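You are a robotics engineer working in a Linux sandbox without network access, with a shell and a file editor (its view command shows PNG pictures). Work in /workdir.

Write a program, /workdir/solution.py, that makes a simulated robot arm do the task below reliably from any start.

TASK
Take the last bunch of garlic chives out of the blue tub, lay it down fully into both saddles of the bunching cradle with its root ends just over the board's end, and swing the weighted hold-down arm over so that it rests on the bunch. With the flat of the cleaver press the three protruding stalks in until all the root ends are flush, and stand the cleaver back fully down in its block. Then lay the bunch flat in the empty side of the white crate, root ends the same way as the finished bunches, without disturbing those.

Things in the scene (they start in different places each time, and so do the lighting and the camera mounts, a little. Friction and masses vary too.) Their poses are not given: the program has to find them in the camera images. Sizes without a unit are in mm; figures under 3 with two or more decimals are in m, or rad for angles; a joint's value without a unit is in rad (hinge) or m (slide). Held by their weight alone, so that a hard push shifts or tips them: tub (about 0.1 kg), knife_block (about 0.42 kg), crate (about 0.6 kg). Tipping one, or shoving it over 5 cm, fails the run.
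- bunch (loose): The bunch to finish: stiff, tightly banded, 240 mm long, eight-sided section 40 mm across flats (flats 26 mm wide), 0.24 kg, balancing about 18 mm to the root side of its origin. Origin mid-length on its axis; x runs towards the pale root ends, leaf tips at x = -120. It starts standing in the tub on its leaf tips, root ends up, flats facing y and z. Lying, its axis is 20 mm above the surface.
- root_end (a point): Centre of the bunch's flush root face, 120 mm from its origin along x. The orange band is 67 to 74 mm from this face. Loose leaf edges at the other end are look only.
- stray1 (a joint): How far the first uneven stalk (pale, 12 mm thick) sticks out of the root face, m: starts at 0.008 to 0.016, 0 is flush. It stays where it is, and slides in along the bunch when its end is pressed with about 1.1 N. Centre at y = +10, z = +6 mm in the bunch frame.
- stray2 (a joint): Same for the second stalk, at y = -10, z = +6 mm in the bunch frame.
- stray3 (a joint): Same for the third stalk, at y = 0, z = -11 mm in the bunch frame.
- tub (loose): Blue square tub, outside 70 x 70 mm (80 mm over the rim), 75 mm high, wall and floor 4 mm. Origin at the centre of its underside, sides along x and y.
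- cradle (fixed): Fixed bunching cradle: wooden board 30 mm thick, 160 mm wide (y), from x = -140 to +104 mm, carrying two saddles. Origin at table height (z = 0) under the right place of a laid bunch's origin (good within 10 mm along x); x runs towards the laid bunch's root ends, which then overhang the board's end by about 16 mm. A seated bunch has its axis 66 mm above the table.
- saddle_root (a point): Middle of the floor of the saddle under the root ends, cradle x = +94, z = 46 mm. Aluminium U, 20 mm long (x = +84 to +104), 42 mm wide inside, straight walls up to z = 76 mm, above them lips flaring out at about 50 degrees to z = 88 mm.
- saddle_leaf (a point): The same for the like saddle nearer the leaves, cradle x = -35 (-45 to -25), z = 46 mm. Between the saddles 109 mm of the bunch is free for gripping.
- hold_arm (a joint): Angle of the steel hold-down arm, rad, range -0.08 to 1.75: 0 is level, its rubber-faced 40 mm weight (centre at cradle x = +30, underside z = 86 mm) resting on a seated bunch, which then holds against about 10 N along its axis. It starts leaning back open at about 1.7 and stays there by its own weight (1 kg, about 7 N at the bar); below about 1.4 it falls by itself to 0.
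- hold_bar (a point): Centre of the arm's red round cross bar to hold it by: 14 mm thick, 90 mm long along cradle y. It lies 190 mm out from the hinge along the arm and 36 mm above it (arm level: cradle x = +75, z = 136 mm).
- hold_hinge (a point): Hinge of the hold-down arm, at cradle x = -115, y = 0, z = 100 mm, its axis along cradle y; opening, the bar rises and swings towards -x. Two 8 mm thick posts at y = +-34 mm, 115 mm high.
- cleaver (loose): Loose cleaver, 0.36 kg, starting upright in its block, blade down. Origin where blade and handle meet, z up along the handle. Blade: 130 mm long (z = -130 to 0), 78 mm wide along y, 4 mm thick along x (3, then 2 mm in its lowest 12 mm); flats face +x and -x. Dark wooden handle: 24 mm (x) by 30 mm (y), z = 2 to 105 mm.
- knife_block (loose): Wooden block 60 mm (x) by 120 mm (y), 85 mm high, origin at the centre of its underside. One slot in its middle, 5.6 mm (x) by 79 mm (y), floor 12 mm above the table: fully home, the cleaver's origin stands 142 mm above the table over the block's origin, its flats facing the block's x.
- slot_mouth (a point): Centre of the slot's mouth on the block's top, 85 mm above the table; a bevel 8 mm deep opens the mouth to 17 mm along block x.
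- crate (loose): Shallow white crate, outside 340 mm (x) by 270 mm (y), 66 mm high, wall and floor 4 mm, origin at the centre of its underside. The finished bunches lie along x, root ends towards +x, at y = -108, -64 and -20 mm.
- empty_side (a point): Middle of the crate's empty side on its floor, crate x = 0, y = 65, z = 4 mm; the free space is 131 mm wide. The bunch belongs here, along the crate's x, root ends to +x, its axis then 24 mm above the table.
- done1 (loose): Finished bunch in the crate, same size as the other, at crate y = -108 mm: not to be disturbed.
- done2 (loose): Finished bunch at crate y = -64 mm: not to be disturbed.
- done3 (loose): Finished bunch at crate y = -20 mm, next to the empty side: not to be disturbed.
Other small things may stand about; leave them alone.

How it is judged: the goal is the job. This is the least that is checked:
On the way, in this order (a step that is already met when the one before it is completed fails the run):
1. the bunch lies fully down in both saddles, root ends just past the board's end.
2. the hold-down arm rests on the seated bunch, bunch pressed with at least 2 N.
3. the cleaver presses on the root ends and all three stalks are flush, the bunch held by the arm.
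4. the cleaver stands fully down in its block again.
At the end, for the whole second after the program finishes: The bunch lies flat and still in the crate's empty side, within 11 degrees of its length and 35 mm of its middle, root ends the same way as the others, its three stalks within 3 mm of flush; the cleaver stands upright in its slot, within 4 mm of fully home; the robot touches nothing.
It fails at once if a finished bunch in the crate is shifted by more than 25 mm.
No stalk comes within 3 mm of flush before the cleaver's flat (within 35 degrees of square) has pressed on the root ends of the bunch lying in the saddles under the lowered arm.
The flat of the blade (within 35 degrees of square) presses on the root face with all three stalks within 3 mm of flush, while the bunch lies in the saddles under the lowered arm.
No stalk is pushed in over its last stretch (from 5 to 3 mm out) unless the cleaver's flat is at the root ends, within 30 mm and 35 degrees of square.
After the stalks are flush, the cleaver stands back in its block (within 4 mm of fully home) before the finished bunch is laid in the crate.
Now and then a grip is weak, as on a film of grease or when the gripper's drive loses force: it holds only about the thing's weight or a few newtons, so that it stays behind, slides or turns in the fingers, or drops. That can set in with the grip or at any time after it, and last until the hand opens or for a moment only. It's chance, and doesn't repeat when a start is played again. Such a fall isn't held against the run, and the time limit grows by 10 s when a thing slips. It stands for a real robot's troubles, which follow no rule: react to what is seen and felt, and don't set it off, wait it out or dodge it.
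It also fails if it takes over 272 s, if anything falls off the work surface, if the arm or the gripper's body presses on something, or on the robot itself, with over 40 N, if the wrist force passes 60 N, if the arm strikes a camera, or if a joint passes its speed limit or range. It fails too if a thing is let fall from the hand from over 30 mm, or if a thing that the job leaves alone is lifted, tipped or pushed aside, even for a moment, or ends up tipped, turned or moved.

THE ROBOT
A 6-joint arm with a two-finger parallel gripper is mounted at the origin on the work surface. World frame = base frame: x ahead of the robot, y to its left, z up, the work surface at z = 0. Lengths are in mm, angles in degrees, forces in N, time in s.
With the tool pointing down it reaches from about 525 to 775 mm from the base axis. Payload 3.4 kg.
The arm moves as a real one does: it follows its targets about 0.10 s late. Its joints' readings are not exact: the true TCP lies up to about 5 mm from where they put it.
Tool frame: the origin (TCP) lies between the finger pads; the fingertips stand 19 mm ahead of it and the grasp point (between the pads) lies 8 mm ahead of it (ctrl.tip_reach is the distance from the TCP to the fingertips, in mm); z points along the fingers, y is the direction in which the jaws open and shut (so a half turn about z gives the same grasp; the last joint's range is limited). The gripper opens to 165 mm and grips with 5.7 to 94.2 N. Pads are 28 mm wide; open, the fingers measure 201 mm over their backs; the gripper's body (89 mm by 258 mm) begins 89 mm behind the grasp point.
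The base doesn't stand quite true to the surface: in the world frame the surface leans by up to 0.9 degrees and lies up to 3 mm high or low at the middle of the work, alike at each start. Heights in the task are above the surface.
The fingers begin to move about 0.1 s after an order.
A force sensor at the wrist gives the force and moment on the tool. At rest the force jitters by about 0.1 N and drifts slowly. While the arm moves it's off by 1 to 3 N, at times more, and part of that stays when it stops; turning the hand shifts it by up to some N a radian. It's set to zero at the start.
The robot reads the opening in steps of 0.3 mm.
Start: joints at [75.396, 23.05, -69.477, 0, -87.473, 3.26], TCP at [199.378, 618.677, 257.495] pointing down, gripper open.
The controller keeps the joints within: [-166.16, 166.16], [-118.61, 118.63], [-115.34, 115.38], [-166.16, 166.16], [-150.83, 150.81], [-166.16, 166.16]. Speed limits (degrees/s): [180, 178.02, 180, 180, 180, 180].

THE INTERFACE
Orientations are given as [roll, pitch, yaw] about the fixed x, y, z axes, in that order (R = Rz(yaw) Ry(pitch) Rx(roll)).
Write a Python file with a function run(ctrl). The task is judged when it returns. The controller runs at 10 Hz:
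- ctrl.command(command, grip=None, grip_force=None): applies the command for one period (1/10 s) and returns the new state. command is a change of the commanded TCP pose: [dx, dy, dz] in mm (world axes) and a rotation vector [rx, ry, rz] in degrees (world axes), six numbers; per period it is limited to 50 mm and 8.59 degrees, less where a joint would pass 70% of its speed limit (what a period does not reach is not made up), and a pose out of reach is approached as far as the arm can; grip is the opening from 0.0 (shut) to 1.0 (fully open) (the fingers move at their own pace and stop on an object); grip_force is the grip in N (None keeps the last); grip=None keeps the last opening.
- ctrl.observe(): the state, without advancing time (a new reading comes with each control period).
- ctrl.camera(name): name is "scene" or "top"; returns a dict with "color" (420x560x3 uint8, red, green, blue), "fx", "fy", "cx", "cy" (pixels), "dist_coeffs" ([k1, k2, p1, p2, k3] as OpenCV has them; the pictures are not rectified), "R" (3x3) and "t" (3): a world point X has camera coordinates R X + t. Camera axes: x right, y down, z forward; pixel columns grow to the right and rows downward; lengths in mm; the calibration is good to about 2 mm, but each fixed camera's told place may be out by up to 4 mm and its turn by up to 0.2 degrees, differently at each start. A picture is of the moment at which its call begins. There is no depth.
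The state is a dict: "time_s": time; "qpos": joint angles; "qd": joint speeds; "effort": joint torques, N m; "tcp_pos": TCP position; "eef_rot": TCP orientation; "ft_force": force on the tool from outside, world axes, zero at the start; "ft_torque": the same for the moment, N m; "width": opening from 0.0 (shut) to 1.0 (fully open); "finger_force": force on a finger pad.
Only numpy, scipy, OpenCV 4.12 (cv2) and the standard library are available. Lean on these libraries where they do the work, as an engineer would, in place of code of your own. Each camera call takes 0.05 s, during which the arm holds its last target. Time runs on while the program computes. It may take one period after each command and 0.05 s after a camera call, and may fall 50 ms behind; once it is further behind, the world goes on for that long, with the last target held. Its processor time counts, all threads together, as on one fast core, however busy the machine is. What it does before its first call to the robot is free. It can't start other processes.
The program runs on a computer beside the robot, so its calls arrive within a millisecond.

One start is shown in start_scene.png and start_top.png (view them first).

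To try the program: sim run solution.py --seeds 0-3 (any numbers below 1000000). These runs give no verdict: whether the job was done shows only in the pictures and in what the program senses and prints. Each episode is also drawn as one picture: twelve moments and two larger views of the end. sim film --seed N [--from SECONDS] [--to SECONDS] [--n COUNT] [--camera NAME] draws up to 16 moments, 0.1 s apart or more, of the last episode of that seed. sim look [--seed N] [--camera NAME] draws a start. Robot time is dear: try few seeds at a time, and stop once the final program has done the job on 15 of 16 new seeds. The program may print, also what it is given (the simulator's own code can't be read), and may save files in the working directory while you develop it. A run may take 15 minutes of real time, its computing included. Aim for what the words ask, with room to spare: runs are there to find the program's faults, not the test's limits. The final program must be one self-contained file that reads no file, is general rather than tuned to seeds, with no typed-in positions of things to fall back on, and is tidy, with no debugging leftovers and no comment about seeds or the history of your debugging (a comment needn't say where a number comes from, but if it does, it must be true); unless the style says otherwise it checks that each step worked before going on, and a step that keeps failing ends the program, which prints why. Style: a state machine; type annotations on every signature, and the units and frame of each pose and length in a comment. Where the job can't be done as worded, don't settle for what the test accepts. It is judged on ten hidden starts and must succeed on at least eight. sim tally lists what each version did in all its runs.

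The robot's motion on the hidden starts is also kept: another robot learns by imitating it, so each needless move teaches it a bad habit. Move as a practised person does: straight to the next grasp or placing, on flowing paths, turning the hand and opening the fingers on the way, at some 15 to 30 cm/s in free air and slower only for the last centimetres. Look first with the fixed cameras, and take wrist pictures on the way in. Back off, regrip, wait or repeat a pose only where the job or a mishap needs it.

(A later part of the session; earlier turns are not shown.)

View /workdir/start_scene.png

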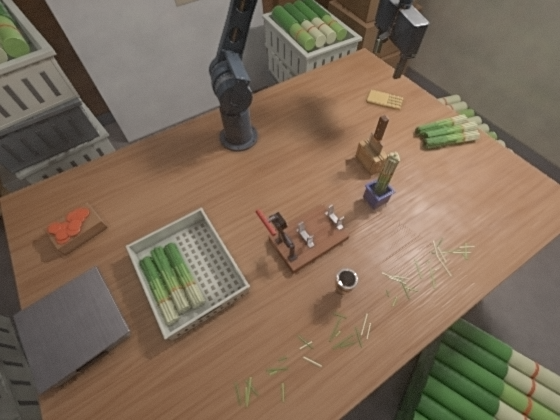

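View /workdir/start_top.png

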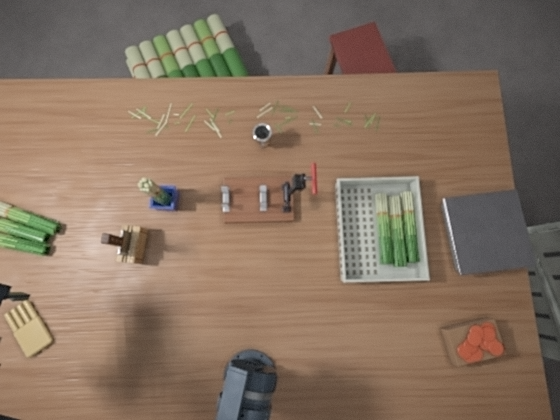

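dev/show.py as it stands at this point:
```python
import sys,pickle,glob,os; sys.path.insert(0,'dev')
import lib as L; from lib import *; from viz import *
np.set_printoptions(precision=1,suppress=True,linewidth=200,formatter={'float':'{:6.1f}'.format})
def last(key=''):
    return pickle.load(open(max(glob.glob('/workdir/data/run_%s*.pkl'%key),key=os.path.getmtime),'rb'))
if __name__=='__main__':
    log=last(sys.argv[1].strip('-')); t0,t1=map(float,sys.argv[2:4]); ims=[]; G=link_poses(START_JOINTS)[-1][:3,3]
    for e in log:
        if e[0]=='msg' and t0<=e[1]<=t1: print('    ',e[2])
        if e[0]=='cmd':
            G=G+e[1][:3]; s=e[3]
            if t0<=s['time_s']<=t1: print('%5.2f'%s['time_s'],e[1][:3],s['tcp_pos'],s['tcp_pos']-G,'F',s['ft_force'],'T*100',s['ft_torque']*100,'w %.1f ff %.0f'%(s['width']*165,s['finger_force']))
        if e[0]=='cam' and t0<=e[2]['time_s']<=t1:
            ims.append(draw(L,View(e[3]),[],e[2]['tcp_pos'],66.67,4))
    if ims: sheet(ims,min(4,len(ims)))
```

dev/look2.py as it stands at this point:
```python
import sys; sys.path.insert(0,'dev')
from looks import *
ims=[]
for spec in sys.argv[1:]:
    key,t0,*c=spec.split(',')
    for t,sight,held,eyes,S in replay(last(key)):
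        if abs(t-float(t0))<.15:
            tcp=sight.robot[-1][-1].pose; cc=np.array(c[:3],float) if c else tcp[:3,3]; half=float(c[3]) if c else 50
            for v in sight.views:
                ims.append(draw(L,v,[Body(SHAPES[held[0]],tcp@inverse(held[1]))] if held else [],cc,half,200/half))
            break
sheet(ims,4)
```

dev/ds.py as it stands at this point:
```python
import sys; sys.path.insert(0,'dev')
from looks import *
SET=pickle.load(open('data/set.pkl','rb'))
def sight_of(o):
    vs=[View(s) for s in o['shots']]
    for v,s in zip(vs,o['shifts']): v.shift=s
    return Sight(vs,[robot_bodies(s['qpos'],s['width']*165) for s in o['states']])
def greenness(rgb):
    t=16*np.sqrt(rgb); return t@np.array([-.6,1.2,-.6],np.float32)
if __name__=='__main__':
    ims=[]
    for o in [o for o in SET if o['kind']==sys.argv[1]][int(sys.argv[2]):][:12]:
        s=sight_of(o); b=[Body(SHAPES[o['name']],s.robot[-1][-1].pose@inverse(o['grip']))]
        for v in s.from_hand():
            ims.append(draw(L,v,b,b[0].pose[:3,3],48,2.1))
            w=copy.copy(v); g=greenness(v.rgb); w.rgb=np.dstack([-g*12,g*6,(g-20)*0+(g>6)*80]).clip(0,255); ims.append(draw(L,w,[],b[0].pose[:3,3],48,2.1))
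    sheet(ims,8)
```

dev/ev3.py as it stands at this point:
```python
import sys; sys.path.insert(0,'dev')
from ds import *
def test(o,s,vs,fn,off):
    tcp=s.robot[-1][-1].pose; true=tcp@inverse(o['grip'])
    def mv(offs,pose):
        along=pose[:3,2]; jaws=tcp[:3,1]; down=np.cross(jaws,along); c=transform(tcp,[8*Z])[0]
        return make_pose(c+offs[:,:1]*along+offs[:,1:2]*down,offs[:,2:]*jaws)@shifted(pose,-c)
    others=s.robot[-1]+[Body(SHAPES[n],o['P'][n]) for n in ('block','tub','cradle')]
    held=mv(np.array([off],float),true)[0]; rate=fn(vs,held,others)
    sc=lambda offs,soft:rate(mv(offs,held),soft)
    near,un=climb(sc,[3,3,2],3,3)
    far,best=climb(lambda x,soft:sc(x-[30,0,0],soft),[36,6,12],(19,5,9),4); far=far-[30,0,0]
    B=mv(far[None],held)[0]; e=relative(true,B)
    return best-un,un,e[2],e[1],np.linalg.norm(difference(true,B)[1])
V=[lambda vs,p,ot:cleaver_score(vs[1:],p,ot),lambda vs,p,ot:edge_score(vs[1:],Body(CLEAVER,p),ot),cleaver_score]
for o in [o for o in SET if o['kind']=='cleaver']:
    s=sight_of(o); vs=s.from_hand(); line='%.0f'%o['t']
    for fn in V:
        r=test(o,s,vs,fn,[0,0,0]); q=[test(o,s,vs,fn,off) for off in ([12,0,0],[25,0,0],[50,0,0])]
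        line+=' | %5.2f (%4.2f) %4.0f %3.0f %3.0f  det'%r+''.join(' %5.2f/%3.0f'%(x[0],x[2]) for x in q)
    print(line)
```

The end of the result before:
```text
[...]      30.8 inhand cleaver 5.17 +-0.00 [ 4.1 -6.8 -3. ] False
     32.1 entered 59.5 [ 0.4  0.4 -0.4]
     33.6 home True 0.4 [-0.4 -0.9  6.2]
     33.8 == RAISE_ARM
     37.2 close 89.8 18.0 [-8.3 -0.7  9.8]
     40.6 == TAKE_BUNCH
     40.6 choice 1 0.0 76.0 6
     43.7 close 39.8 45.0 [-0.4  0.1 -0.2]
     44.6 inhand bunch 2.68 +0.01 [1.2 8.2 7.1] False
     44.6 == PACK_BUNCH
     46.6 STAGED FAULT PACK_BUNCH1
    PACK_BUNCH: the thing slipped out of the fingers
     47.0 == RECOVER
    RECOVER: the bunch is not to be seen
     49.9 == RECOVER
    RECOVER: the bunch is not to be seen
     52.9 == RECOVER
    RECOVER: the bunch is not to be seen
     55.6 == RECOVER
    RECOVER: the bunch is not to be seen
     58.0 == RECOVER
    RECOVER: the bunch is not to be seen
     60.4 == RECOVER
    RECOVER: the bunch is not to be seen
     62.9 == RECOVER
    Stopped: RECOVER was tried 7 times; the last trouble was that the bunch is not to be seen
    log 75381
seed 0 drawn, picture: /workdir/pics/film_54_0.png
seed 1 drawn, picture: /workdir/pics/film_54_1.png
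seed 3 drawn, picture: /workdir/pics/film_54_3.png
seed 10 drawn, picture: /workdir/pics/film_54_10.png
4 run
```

```bash
cd /workdir; python3 dev/show.py 89370 23.7 24.6; python3 dev/show.py 75381 11.7 13.5;  python3 dev/show.py 110079 33.0 34.6; python3 dev/look2.py 68751,26.7 68751,27.5 75381,49.9,500,-350,30,110 68751,35.9,500,300,20,100
```

View /workdir/pics/za.png

```text
23.73 [   0.0    0.0    0.0] [ 566.4 -197.4  287.9] [  -0.0    0.1   -0.2] F [  -1.9  -16.0    0.3] T*100 [ -55.8    6.5  -15.0] w 103.8 ff 0
23.82 [   0.0    0.0    0.0] [ 566.9 -197.5  287.8] [   0.4    0.0   -0.2] F [  -2.3  -14.2    1.7] T*100 [ -11.8  108.3  -10.1] w 89.8 ff 18
23.93 [   0.4   -0.1    0.0] [ 566.9 -197.5  287.8] [   0.0    0.1   -0.2] F [  -2.2  -14.1    1.1] T*100 [  -3.2   96.6   -9.4] w 89.8 ff 18
     close 89.8 18.0 [-0.6  1.4  1.3]
24.02 [   0.3    2.1    0.7] [ 566.9 -197.5  287.8] [  -0.3   -2.0   -0.9] F [  -2.3  -14.0    1.1] T*100 [  -3.1   96.6   -9.6] w 89.8 ff 18
24.12 [   0.6    4.0    1.2] [ 566.9 -197.4  287.8] [  -0.9   -5.9   -2.1] F [  -4.2  -19.6    2.1] T*100 [-122.1  135.2   49.2] w 89.8 ff 18
24.23 [   0.6    4.2    1.3] [ 567.2 -195.5  288.4] [  -1.2   -8.3   -2.8] F [ -13.3  -25.6   26.7] T*100 [-283.7  294.3   80.8] w 89.8 ff 18
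24.32 [   0.3    4.5    2.5] [ 567.6 -193.3  289.0] [  -1.2  -10.5   -4.7] F [ -12.2  -27.8   29.5] T*100 [-329.2  253.1   42.3] w 89.8 ff 18
24.43 [  -1.2  -10.5   -4.7] [ 567.9 -190.9  289.7] [   0.3    2.4    0.7] F [ -10.8  -26.3   25.5] T*100 [-292.0  221.2   11.7] w 89.8 ff 18
     == RECOVER
24.52 [   0.0    0.0    0.0] [ 567.7 -191.6  289.5] [   0.2    1.7    0.5] F [  -1.4  -22.4   13.1] T*100 [-199.1   15.1   -3.5] w 89.8 ff 18
11.76 [   0.0   -0.0   -1.0] [ 562.2   27.4   81.9] [  -0.2    0.2    0.8] F [  -1.8   -2.5   -2.7] T*100 [  78.9    5.5   -1.6] w 39.8 ff 45
11.86 [   0.0   -0.0   -1.0] [ 562.4   27.5   81.0] [  -0.0    0.3    0.9] F [  -1.7   -2.5   -2.7] T*100 [  79.0    5.0   -1.1] w 39.8 ff 45
     sunk [24.3  0.   5.7] [ 0. -0.  0.] [ 0.1 -0.2  0.8]
11.96 [   0.0   -2.7    0.0] [ 562.5   26.7   80.2] [   0.0    2.2    0.1] F [  -1.6   -1.8   -2.7] T*100 [  82.3    6.2   -1.3] w 39.8 ff 45
12.06 [   0.1   -5.1    0.0] [ 562.3   23.7   79.2] [  -0.2    4.3   -0.9] F [  -1.8   -2.1   -2.4] T*100 [  81.1    3.6   -1.6] w 39.8 ff 45
12.16 [   0.1   -5.4    0.0] [ 562.1   18.7   77.5] [  -0.5    4.7   -2.6] F [   0.5   -2.0   -2.4] T*100 [  89.9  -38.0    6.4] w 39.8 ff 45
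12.26 [   0.1   -5.4    0.0] [ 562.3   13.2   76.3] [  -0.4    4.6   -3.8] F [   2.3   -1.3   -2.2] T*100 [ 100.8  -82.1   10.9] w 39.8 ff 45
12.36 [   0.1   -3.6    0.0] [ 562.4    8.1   77.2] [  -0.4    3.1   -2.9] F [   2.2   -1.8   -2.8] T*100 [  94.7  -74.7    7.0] w 39.8 ff 45
12.46 [   0.1   -2.1    0.0] [ 562.4    4.5   78.5] [  -0.5    1.6   -1.7] F [   1.2   -2.1   -2.8] T*100 [  91.0  -57.9    4.0] w 39.8 ff 45
12.56 [   0.2   -0.0   -2.5] [ 562.5    2.7   79.0] [  -0.5   -0.2    1.3] F [   0.1   -2.2   -1.8] T*100 [  80.8  -29.3    2.1] w 39.8 ff 45
12.66 [   0.0   -0.0   -1.2] [ 562.6    2.6   78.2] [  -0.5   -0.3    1.8] F [  -1.4   -2.3   -2.4] T*100 [  79.5   -2.0   -0.8] w 39.8 ff 45
12.76 [   0.0   -0.0   -1.0] [ 562.9    2.7   77.7] [  -0.2   -0.2    2.3] F [  -2.0   -2.5   -2.6] T*100 [  79.0    6.6   -0.9] w 39.8 ff 45
12.86 [   0.0   -0.0   -1.0] [ 563.3    2.9   77.5] [   0.2   -0.0    3.0] F [  -2.7   -2.5   -2.4] T*100 [  73.8   22.4  -16.7] w 39.8 ff 45
12.96 [   0.0   -0.0   -1.0] [ 563.4    2.9   77.2] [   0.2   -0.0    3.7] F [  -3.7   -2.5   -2.1] T*100 [  68.6   48.4  -35.9] w 39.8 ff 45
13.06 [  -0.0   -0.0   -1.0] [ 563.5    2.9   76.0] [   0.3    0.0    3.6] F [  -4.0   -2.6   -1.9] T*100 [  69.2   50.0  -37.3] w 39.8 ff 45
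13.16 [  -0.1   -0.0   -1.0] [ 563.5    2.7   75.1] [   0.5   -0.2    3.7] F [ -10.7    3.7   21.5] T*100 [  21.0  206.6 -129.9] w 39.8 ff 45
13.26 [   0.0    0.0    0.0] [ 563.6    2.6   75.1] [   0.5   -0.3    3.7] F [ -11.4    3.6   21.9] T*100 [  16.7  221.5 -129.3] w 39.8 ff 45
     slid True -0.6 -0.7 -0.2 [-9.6  5.9 25.4]
13.36 [   0.0    0.0    0.0] [ 563.5    2.6   75.1] [   0.5   -0.3    3.7] F [ -11.4    3.7   22.1] T*100 [  17.5  223.3 -126.5] w 39.8 ff 45
13.46 [   0.0    0.0    0.0] [ 564.4    3.1   73.5] [   1.4    0.2    2.1] F [  -1.4   -2.0    0.7] T*100 [  55.1    3.5    0.9] w 56.0 ff 0
     == LOWER_ARM
33.08 [   0.0    0.0    0.0] [ 636.4  286.3  251.0] [  -0.2    0.0   -0.9] F [   2.6    2.0   -3.5] T*100 [  13.9  -29.4   -0.1] w 23.9 ff 30
     entered 59.5 [ 1.1  0.7 -0.3]
33.17 [   0.1   -0.0   -5.5] [ 636.5  286.3  250.6] [  -0.1    0.0    4.2] F [   1.5    1.3   -2.6] T*100 [  -4.2    3.8    1.5] w 23.9 ff 30
33.27 [   0.1   -0.0   -9.6] [ 636.9  286.5  246.1] [   0.2    0.3    9.3] F [   1.8    2.1   -2.7] T*100 [   9.4    1.1   -0.6] w 23.9 ff 30
33.38 [   0.1   -0.0  -10.3] [ 636.8  286.5  237.4] [  -0.0    0.3   10.8] F [   1.3    2.6   -3.1] T*100 [   5.5    6.4   -0.3] w 23.9 ff 30
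33.48 [   0.1   -0.0   -9.3] [ 636.6  286.4  228.1] [  -0.3    0.3   10.8] F [   2.1    2.2   -3.2] T*100 [   4.1    6.2    0.9] w 23.9 ff 30
33.58 [   0.1   -0.0   -6.7] [ 636.6  286.4  220.4] [  -0.3    0.3    9.7] F [   2.0    1.5   -4.0] T*100 [  -2.9    5.2    2.3] w 23.9 ff 30
33.67 [   0.0   -0.0   -4.2] [ 636.8  286.5  215.0] [  -0.2    0.4    8.5] F [   1.9    1.6   -2.7] T*100 [  -3.7    4.6    1.7] w 23.9 ff 30
33.77 [   0.0   -0.0   -3.0] [ 637.0  286.6  210.0] [  -0.0    0.5    6.5] F [   1.6    1.5   -3.5] T*100 [  -4.1    4.3    1.6] w 23.9 ff 30
33.88 [   0.0   -0.0   -3.0] [ 637.0  286.6  205.4] [  -0.0    0.5    4.9] F [   2.2    1.4   -4.0] T*100 [  -3.7    4.8    2.4] w 23.9 ff 30
33.98 [   0.0   -0.0   -3.0] [ 637.0  286.6  201.4] [  -0.1    0.5    4.0] F [   1.7    1.9   -3.6] T*100 [  -4.1    4.7    1.7] w 23.9 ff 30
34.08 [   0.0   -0.0   -2.0] [ 636.9  286.6  197.9] [  -0.2    0.5    2.5] F [   2.2    1.4   -3.5] T*100 [  -3.5    4.4    1.2] w 23.9 ff 30
34.17 [   0.0   -0.0   -1.0] [ 636.9  286.6  196.1] [  -0.2    0.5    1.6] F [   0.1    1.5    6.7] T*100 [ -14.3   46.3    0.5] w 23.9 ff 30
34.27 [   0.0    0.0    0.0] [ 637.1  286.6  196.1] [  -0.1    0.6    1.7] F [  -0.7    0.9    7.7] T*100 [ -33.7   77.4   -0.5] w 23.9 ff 30
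     home True 3.7 [-2.6 -0.7 10.4]
34.38 [   0.0    0.0    0.0] [ 637.1  286.6  196.1] [  -0.0    0.6    1.7] F [  -0.9    0.8    7.7] T*100 [ -36.6   82.3   -0.4] w 23.9 ff 30
34.48 [   0.0    0.0    0.0] [ 637.5  286.9  195.5] [   0.4    0.8    1.1] F [   1.7    1.6   -0.1] T*100 [  -4.1    3.8    1.9] w 40.1 ff 0
     == RAISE_ARM
34.58 [  -0.0    0.0    3.3] [ 637.4  286.8  195.3] [   0.3    0.7   -2.4] F [   1.7    1.7    0.3] T*100 [  -2.8    3.7    2.6] w 57.1 ff 0
```

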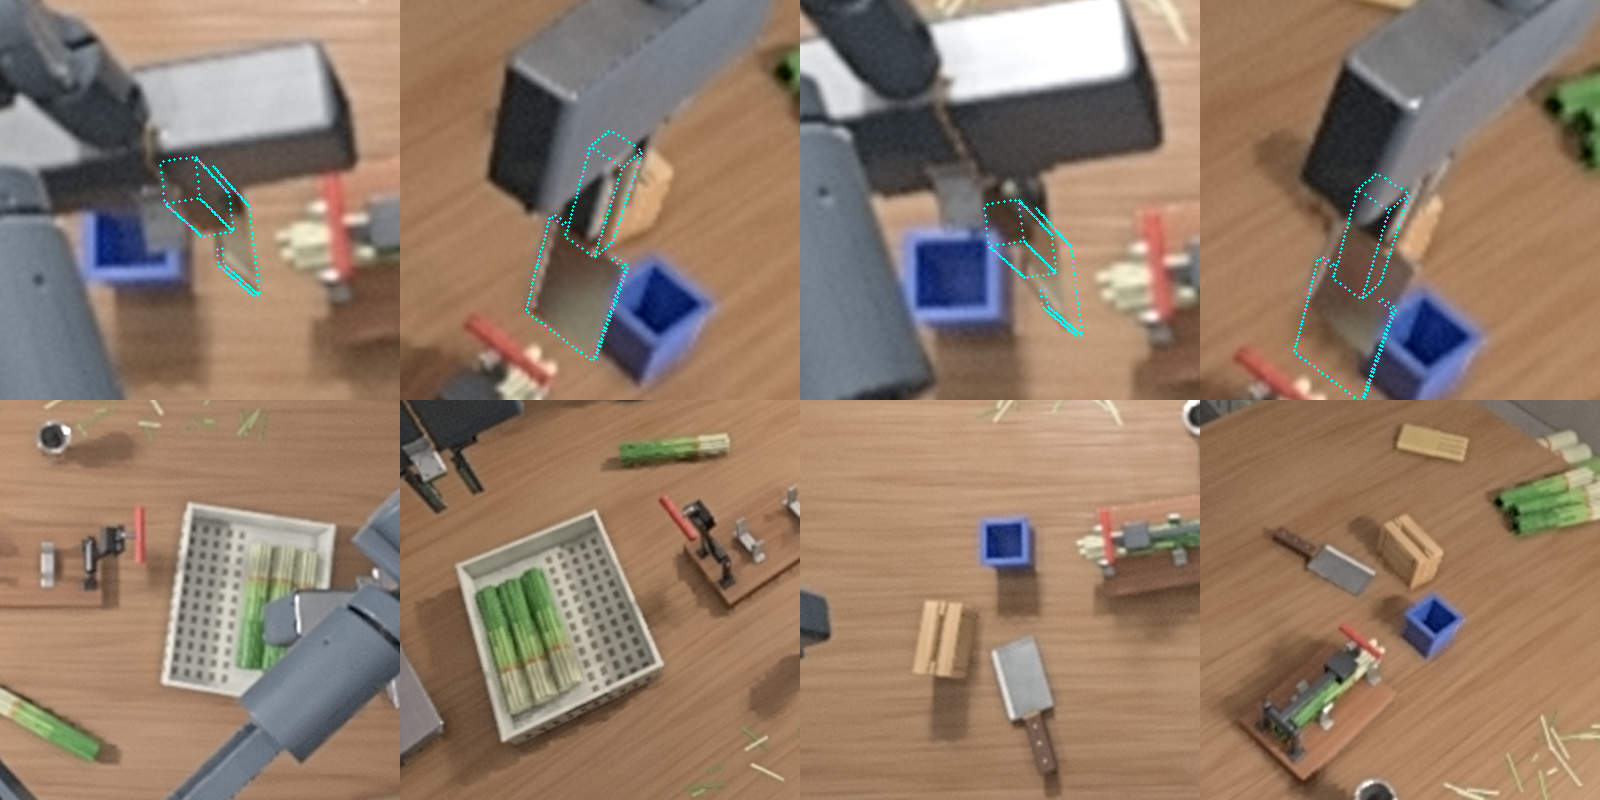

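```bash
cd /workdir; python3 dev/mkset.py; cat > dev/ev3.py <<'E'
import sys; sys.path.insert(0,'dev')
from ds import *
def test(o,s,vs,fn,off):
    tcp=s.robot[-1][-1].pose; true=tcp@inverse(o['grip'])
    def mv(offs,pose):
        along=pose[:3,2]; jaws=tcp[:3,1]; down=np.cross(jaws,along); c=transform(tcp,[8*Z])[0]
        return make_pose(c+offs[:,:1]*along+offs[:,1:2]*down,offs[:,2:]*jaws)@shifted(pose,-c)
    others=s.robot[-1]+[Body(SHAPES[n],o['P'][n]) for n in ('block','tub','cradle')]
    true=shifted(true,off*UP); tcp0=tcp
    held=true; rate=fn(vs,held,others)
    sc=lambda offs,soft:rate(mv(offs,held),soft)
    near,un=climb(sc,[3,3,2],3,3)
    far,best=climb(sc,[36,3,3],(19,3,3),4,centre=[-36,0,0])
    return best-un,un,far[0]+off
def blade(vs,p,ot): return edge_score(vs,Body(Shape(CLEAVER.solids,box_edges(BLADE)),p),ot)
V=[lambda vs,p,ot:edge_score(vs[1:],Body(CLEAVER,p),ot),lambda vs,p,ot:edge_score(vs,Body(CLEAVER,p),ot),blade,cleaver_score]
for o in [o for o in SET if o['kind']=='cleaver']:
    s=sight_of(o); vs=s.from_hand(); line='%s %.0f'%(o['f'][9:14],o['t'])
    for fn in V:
        r=test(o,s,vs,fn,0); q=[test(o,s,vs,fn,off) for off in (25,50)]
        line+=' | %5.2f (%4.2f) %4.0f  det'%r+''.join(' %5.2f/%3.0f'%(x[0],x[2]) for x in q)
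    print(line)
E
python3 dev/ev3.py
```

```text
Counter({'cleaver': 57, 'tub': 28, 'cradle': 24, 'lift2': 21, 'final': 17, 'crate': 16})
68751 25 | -0.00 (2.69)    0  det  0.52/ -4  0.65/ -4 | -0.07 (1.96)   -6  det  0.39/ -6  0.62/ -6 |  0.00 (1.80)   -6  det  0.50/ -6  0.74/ -7 |  0.01 (1.98)   -4  det  0.62/ -5  0.97/ -4
68751 28 | -0.01 (2.95)    4  det  0.44/  2  1.05/  2 |  0.00 (2.22)    4  det  0.30/  3  0.67/  4 |  0.00 (2.07)    3  det  0.41/  3  0.67/  4 |  0.00 (2.68)    4  det  0.51/ -7  0.87/  4
68751 34 |  0.00 (2.87)    4  det  0.60/  4  0.85/  5 | -0.01 (2.07)    4  det  0.58/  5  0.78/  4 |  0.00 (1.80)    3  det  0.69/  2  0.89/  2 |  0.00 (2.00)    3  det  0.52/  3  0.77/  3
78686 26 | -0.00 (2.85)    3  det  0.29/ -4  0.63/ -8 |  0.01 (2.39)  -17  det  0.36/-18  0.70/-12 |  0.06 (2.44)  -18  det  0.58/-18  1.15/-14 | -0.04 (3.60)  -17  det  0.60/ -5  1.35/ -4
78686 28 |  0.01 (1.84)    2  det -0.05/ 13  0.11/ 36 | -0.02 (1.79)    5  det  0.14/ 11  0.15/  8 | -0.04 (1.70)    5  det  0.13/ 10  0.16/ 10 | -0.02 (2.45)    6  det  0.19/ 11  0.32/  8
78686 32 |  0.00 (3.13)    2  det  0.76/ -1  1.03/ -1 |  0.03 (2.43)   -1  det  0.65/  2  0.89/ -5 |  0.11 (2.50)  -20  det  0.96/-41  1.29/-20 |  0.03 (3.82)   -1  det  0.88/ -5  1.52/ -5
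10239 25 | -0.05 (2.96)   -4  det  0.44/ -7  0.63/ -8 | -0.01 (2.41)   -8  det  0.24/ -8  0.70/ -9 |  0.04 (2.40)  -10  det  0.47/-10  0.98/ -9 | -0.17 (3.60)   -6  det  0.10/ -7  0.90/ -8
10239 27 |  0.00 (2.47)    2  det  0.53/  1  0.77/  0 |  0.00 (2.27)    2  det  0.24/  1  0.63/ -1 |  0.00 (1.91)    1  det  0.25/  1  0.51/  6 |  0.00 (2.98)    1  det  0.45/ -0  1.08/ -2
10239 32 | -0.00 (3.16)    1  det  0.52/ -4  0.80/ -4 | -0.00 (2.61)   -3  det  0.48/-18  0.86/-17 |  0.06 (2.37)  -19  det  0.76/-19  1.05/-19 |  0.01 (3.37)    1  det  0.28/  7  0.60/  4
81043 25 | -0.00 (2.68)    0  det  0.62/ -8  0.81/ -8 |  0.22 (2.27)  -14  det  0.69/-13  1.07/-12 |  0.23 (2.36)  -13  det  0.74/-13  1.23/-13 |  0.23 (3.35)  -11  det  0.91/-11  1.77/-12
81043 27 |  0.02 (1.97)    2  det  0.29/  8  0.74/  1 |  0.00 (1.78)    2  det  0.53/  1  0.59/  1 |  0.00 (1.70)    1  det  0.55/  1  0.39/  1 | -0.00 (1.96)    3  det  0.34/  1  0.21/  2
81043 31 | -0.00 (2.97)    1  det  0.80/ -0  1.28/  0 |  0.11 (2.36)  -14  det  0.67/-14  1.13/-13 |  0.09 (2.53)  -15  det  0.72/-16  1.18/-16 |  0.07 (3.34)  -13  det  0.83/-13  1.62/-12
75381 25 |  0.05 (3.14)   -6  det  0.75/ -7  1.27/ -7 |  0.04 (2.49)   -5  det  0.57/ -6  0.95/ -8 |  0.00 (2.47)   -9  det  0.78/ -6  1.25/ -7 | -0.03 (3.42)  -10  det  0.87/ -8  1.54/ -8
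75381 26 |  0.06 (2.08)    0  det  0.39/ -2  0.32/ -1 |  0.08 (1.77)    0  det  0.11/  0  0.31/ -2 |  0.01 (1.79)    0  det  0.16/ -1  0.31/ -1 |  0.00 (2.78)    0  det  0.18/  0  0.46/ -0
75381 30 |  0.05 (3.11)    2  det  0.61/  2  0.93/  1 | -0.12 (2.54)  -25  det  0.65/-25  0.81/-24 |  0.24 (2.41)  -39  det  1.27/-39  1.21/-24 | -0.00 (3.58)  -26  det  1.11/-25  1.71/-24
83227 26 |  0.01 (2.87)   -2  det  0.56/ -4  0.86/ -4 | -0.00 (2.30)   -4  det  0.28/ -5  0.68/ -5 |  0.00 (2.35)   -7  det  0.67/ -8  1.05/ -7 | -0.00 (3.45)   -5  det  0.67/ -7  1.40/ -7
83227 27 | -0.03 (2.62)    1  det  0.17/  0  0.58/  4 |  0.00 (2.23)    5  det -0.03/ 11  0.64/  7 | -0.00 (2.21)    4  det  0.13/  4  0.67/  4 |  0.01 (3.05)    6  det  0.09/  5  1.03/  6
83227 31 | -0.00 (3.34)    2  det  0.96/  2  1.40/  3 |  0.03 (2.63)    2  det  0.73/  2  1.19/  2 | -0.00 (2.71)    1  det  1.10/  1  1.37/ -1 |  0.00 (3.88)    1  det  1.08/ -2  1.90/ -1
10012 26 |  0.00 (2.39)   -2  det  0.38/ -5  0.67/ -6 |  0.00 (2.00)   -2  det  0.49/ -7  0.89/ -6 |  0.01 (2.08)   -7  det  0.48/ -7  0.84/ -7 |  0.00 (2.84)   -2  det  0.58/ -6  1.22/ -5
10012 28 |  0.08 (1.85)    5  det  0.35/  5  0.39/  5 | -0.00 (1.52)    6  det  0.18/  8  0.26/  7 | -0.00 (1.61)    6  det  0.10/  7  0.29/  7 |  0.00 (2.42)    5  det  0.32/  7  0.72/  6
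10012 33 |  0.00 (2.57)    1  det  0.52/  1  0.71/  2 | -0.00 (2.06)    2  det  0.61/  2  0.80/  2 |  0.00 (2.12)    3  det  0.64/  2  0.82/  2 | -0.00 (2.77)    2  det  0.67/  2  1.14/  2
11007 26 |  0.10 (3.26)   -9  det  0.92/-11  1.25/-11 |  0.12 (2.77)  -10  det  0.79/-10  1.15/-11 |  0.20 (2.75)  -11  det  1.11/-11  1.49/-11 |  0.14 (3.63)  -11  det  0.93/-10  1.44/-10
11007 28 |  0.00 (2.14)    6  det  0.54/  5  0.22/  5 | -0.01 (1.60)    6  det  0.17/  7  0.16/  7 | -0.00 (1.53)    6  det  0.20/  6  0.32/  5 |  0.00 (2.38)    6  det  0.26/  6  0.55/  7
11007 32 |  0.01 (3.26)   -1  det  0.85/ -1  1.63/ -2 | -0.13 (2.83)   -7  det  0.97/ -6  1.45/ -7 |  0.01 (2.83)   -7  det  1.11/ -7  1.60/ -7 |  0.01 (3.62)   -7  det  1.19/ -6  1.86/ -6
71759 26 | -0.00 (3.37)    6  det  0.19/  6  0.75/  8 |  0.01 (3.17)    6  det  0.17/ -3  0.62/  8 | -0.00 (2.92)   -6  det  0.27/ -4  0.56/ -5 |  0.00 (3.56)    6  det  0.14/  6  0.68/  8
71759 27 |  0.00 (2.83)    2  det  0.44/  2  0.42/  2 | -0.01 (2.30)    2  det  0.32/  1  0.41/  1 |  0.00 (2.15)   -2  det  0.39/ -2  0.52/ -3 |  0.03 (2.87)    2  det  0.59/ -1  0.80/ -3
71759 32 |  0.01 (3.37)    1  det  0.57/ -3  0.88/ -4 |  0.00 (3.38)    1  det  0.39/ -4  0.65/ -4 |  0.00 (3.24)   -5  det  0.50/ -4  0.78/ -5 |  0.00 (3.49)    0  det  0.35/ -3  0.54/ -3
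64903 27 |  0.01 (2.94)    2  det  0.62/ -4  1.33/ -2 |  0.01 (2.59)   -0  det  0.38/ -1  0.90/ -1 | -0.12 (2.59)   -6  det  0.32/ -5  0.97/ -4 |  0.01 (3.91)   -0  det  0.46/ -1  1.27/ -1
64903 28 |  0.00 (2.41)    2  det  0.50/  2  0.86/  3 |  0.00 (2.25)    1  det  0.38/  2  0.76/ 10 | -0.00 (2.13)    2  det  0.23/  3  0.84/ 10 |  0.00 (3.59)    1  det  0.35/  1  1.25/  3
64903 32 | -0.00 (3.10)    4  det  0.60/  3  1.20/  3 | -0.24 (2.77)  -19  det  0.61/-18  1.02/-18 |  0.17 (2.51)  -19  det  0.98/-20  1.47/-19 | -0.13 (4.12)  -19  det  1.09/-18  1.91/-18
11405 23 |  0.19 (2.55)    4  det  0.41/ -6  0.74/ -6 | -0.00 (2.17)   -3  det  0.41/-10  0.80/ -5 | -0.02 (2.17)   -6  det  0.47/-10  0.91/ -9 |  0.00 (2.99)   -4  det  0.54/ -6  1.11/ -6
11405 24 | -0.03 (2.46)    2  det  0.68/  1  0.44/  1 |  0.00 (2.12)    2  det  0.36/  1  0.49/  0 | -0.00 (1.85)    2  det  0.33/  4  0.38/  0 | -0.01 (3.06)   -2  det  0.58/  1  1.23/ -2
11405 28 | -0.02 (2.79)    2  det  0.80/  2  0.84/  1 |  0.15 (2.20)    0  det  0.65/  1  0.99/  0 | -0.03 (2.31)  -34  det  0.90/-35  1.07/ -0 |  0.13 (2.96)    0  det  0.98/  0  1.31/  0
89370 23 | -0.08 (3.99)   -9  det  0.92/ -8  1.24/ -9 | -0.08 (3.03)   -9  det  0.69/ -8  0.91/ -9 |  0.22 (2.51)  -10  det  0.91/-10  1.17/-10 | -0.03 (4.44)   -9  det  0.96/ -8  1.68/ -9
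89370 24 | -0.08 (2.10)    1  det  0.47/  6  0.51/  5 |  0.00 (1.73)    1  det  0.21/  7  0.56/  7 | -0.07 (1.60)    0  det  0.18/  7  0.48/  8 |  0.00 (2.66)    0  det  0.33/  6  0.86/  6
89370 28 | -0.01 (4.01)   -7  det  1.16/ -3  1.36/ -3 | -0.01 (3.03)   -3  det  1.01/ -3  1.09/  1 | -0.01 (2.61)    2  det  0.98/-30  1.22/ -4 |  0.00 (4.63)   -3  det  1.29/ -3  1.87/ -3
11007 22 |  0.05 (3.43)    0  det  0.57/ -7  1.01/ -8 | -0.00 (2.74)   -7  det  0.58/ -8  1.00/ -8 |  0.04 (2.71)   -9  det  0.90/ -8  1.38/ -9 |  0.00 (3.74)   -7  det  0.75/ -8  1.45/ -8
11007 24 | -0.02 (2.10)    6  det  0.41/  6  0.07/  5 | -0.02 (1.56)    6  det  0.17/  7  0.17/  8 | -0.00 (1.45)    6  det  0.18/  7  0.33/  6 | -0.01 (2.32)    6  det  0.23/  8  0.58/  7
11007 28 |  0.01 (3.42)   -2  det  1.09/ -4  1.57/ -4 | -0.13 (2.72)  -23  det  0.75/-23  1.34/ -3 | -0.04 (2.67)  -25  det  1.09/-26  1.39/-26 | -0.01 (3.63)  -24  det  1.11/-23  1.79/ -4
94673 27 | -0.00 (3.07)   -2  det  0.51/ -5  1.00/ -5 | -0.00 (2.04)   -2  det  0.30/ -5  0.60/ -6 |  0.00 (1.71)   -7  det  0.31/-44  0.73/ -7 |  0.01 (2.27)   -2  det  0.34/ -4  0.74/ -4
94673 28 |  0.01 (2.47)    1  det  0.27/ -4  0.38/  0 |  0.00 (2.23)    1  det  0.28/  1  0.59/  0 | -0.00 (1.89)    1  det  0.44/  1  0.59/ -0 | -0.01 (2.58)    2  det  0.43/  0  0.68/ -0
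94673 32 |  0.00 (2.94)    4  det  0.48/  5  0.81/  4 |  0.00 (2.46)    3  det  0.20/ -9  0.57/  5 |  0.12 (2.12)  -38  det  0.45/-37  0.70/-19 | -0.00 (2.65)    4  det  0.27/  4  0.67/  4
94673 24 |  0.04 (2.98)   -2  det  0.53/ -6  0.93/ -7 |  0.02 (2.05)   -3  det  0.40/ -7  0.70/ -7 |  0.01 (1.75)   -9  det  0.45/ -8  0.79/ -8 |  0.01 (2.29)   -3  det  0.37/ -5  0.81/ -5
89370 56 |  0.79 (2.53)  -66  det  0.92/-43  0.60/-13 |  0.42 (2.01)  -67  det  0.53/-12  0.19/-12 |  0.60 (1.41)  -77  det  0.53/-12  0.21/-12 |  0.50 (2.85)  -68  det  0.06/ 25  0.13/ 12
68751 25 |  0.01 (2.77)    2  det  0.52/ -4  0.60/ -4 |  0.00 (1.88)    2  det  0.36/ -6  0.60/ -6 | -0.00 (1.54)   -1  det  0.46/ -6  0.73/ -6 | -0.00 (1.92)    2  det  0.46/ -4  0.71/ -4
68751 27 |  0.00 (2.37)    5  det  0.23/  2  0.70/  2 | -0.00 (1.91)    6  det  0.19/  2  0.57/  1 |  0.00 (1.66)   -0  det  0.29/ -1  0.59/ -2 | -0.03 (2.30)   -1  det  0.40/ -1  0.61/ -3
68751 28 | -0.00 (2.04)    4  det  0.58/  2  0.54/  2 | -0.01 (1.76)    2  det  0.18/  2  0.33/  1 |  0.00 (1.63)    0  det  0.26/  0  0.30/  0 |  0.00 (2.42)   -2  det  0.43/ -1  0.88/ -0
68751 28 | -0.00 (2.80)    4  det  0.60/  2  0.87/  2 | -0.01 (2.26)    4  det  0.32/  3  0.64/  3 |  0.00 (2.17)    2  det  0.39/  2  0.76/  2 |  0.01 (3.23)    3  det  0.55/  1  1.16/  2
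11007 26 |  0.02 (3.48)    6  det  0.64/ -7  1.00/ -7 |  0.00 (2.69)   -6  det  0.73/ -7  1.10/ -7 |  0.02 (2.70)   -9  det  0.99/ -7  1.41/ -8 |  0.00 (3.61)   -7  det  0.89/ -8  1.52/ -7
11007 28 |  0.00 (2.06)    6  det  0.49/  6  0.23/  6 | -0.02 (1.59)    6  det  0.14/  9  0.25/  8 | -0.00 (1.56)    6  det  0.20/  7  0.31/  7 | -0.01 (2.35)    6  det  0.19/  8  0.62/  8
11007 32 |  0.01 (3.46)   -6  det  1.13/ -2  1.61/ -2 | -0.18 (2.71)  -24  det  1.03/ -2  1.37/ -2 | -0.13 (2.75)  -25  det  1.10/-26  1.43/-25 | -0.06 (3.60)  -23  det  1.00/-24  1.77/ -2
75381 26 |  0.04 (3.23)    5  det  0.75/ -2  1.18/ -3 | -0.00 (2.51)   -2  det  0.43/ -3  0.85/ -4 |  0.00 (2.46)   -4  det  0.48/ -5  1.10/ -4 | -0.00 (3.51)   -3  det  0.41/ -3  1.23/ -4
75381 27 | -0.00 (2.03)    2  det  0.24/ -1  0.24/ -3 |  0.00 (1.94)    3  det  0.16/  3  0.15/  1 | -0.00 (1.74)    2  det  0.16/  3  0.29/  2 | -0.00 (2.90)    3  det  0.34/  3  0.54/  2
75381 31 |  0.00 (3.27)    5  det  0.87/  2  0.82/  3 |  0.09 (2.49)  -19  det  0.79/-20  0.87/-20 |  0.28 (2.32)  -20  det  1.27/-20  1.38/-19 |  0.33 (3.39)  -20  det  1.22/-20  1.64/-19
89370 39 | -0.03 (3.85)  -10  det  0.97/-10  1.35/-11 | -0.10 (3.00)  -10  det  0.75/-11  0.97/-11 |  0.19 (2.59)  -12  det  0.98/-11  1.28/-12 | -0.02 (4.48)  -11  det  1.06/-11  1.82/-11
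89370 41 |  0.00 (2.20)    6  det  0.46/  6  0.39/  7 |  0.00 (1.97)    6  det  0.26/  6  0.51/  6 | -0.01 (1.88)    6  det  0.27/  7  0.46/  8 |  0.00 (2.85)    2  det  0.36/  7  0.73/  8
89370 45 | -0.06 (3.81)   -6  det  1.15/ -2  1.33/ -2 |  0.04 (2.89)   -6  det  1.02/ -6  1.09/ -6 |  0.01 (2.69)   -7  det  1.09/ -6  1.16/ -6 |  0.00 (4.59)   -6  det  1.37/ -6  1.93/ -6
```

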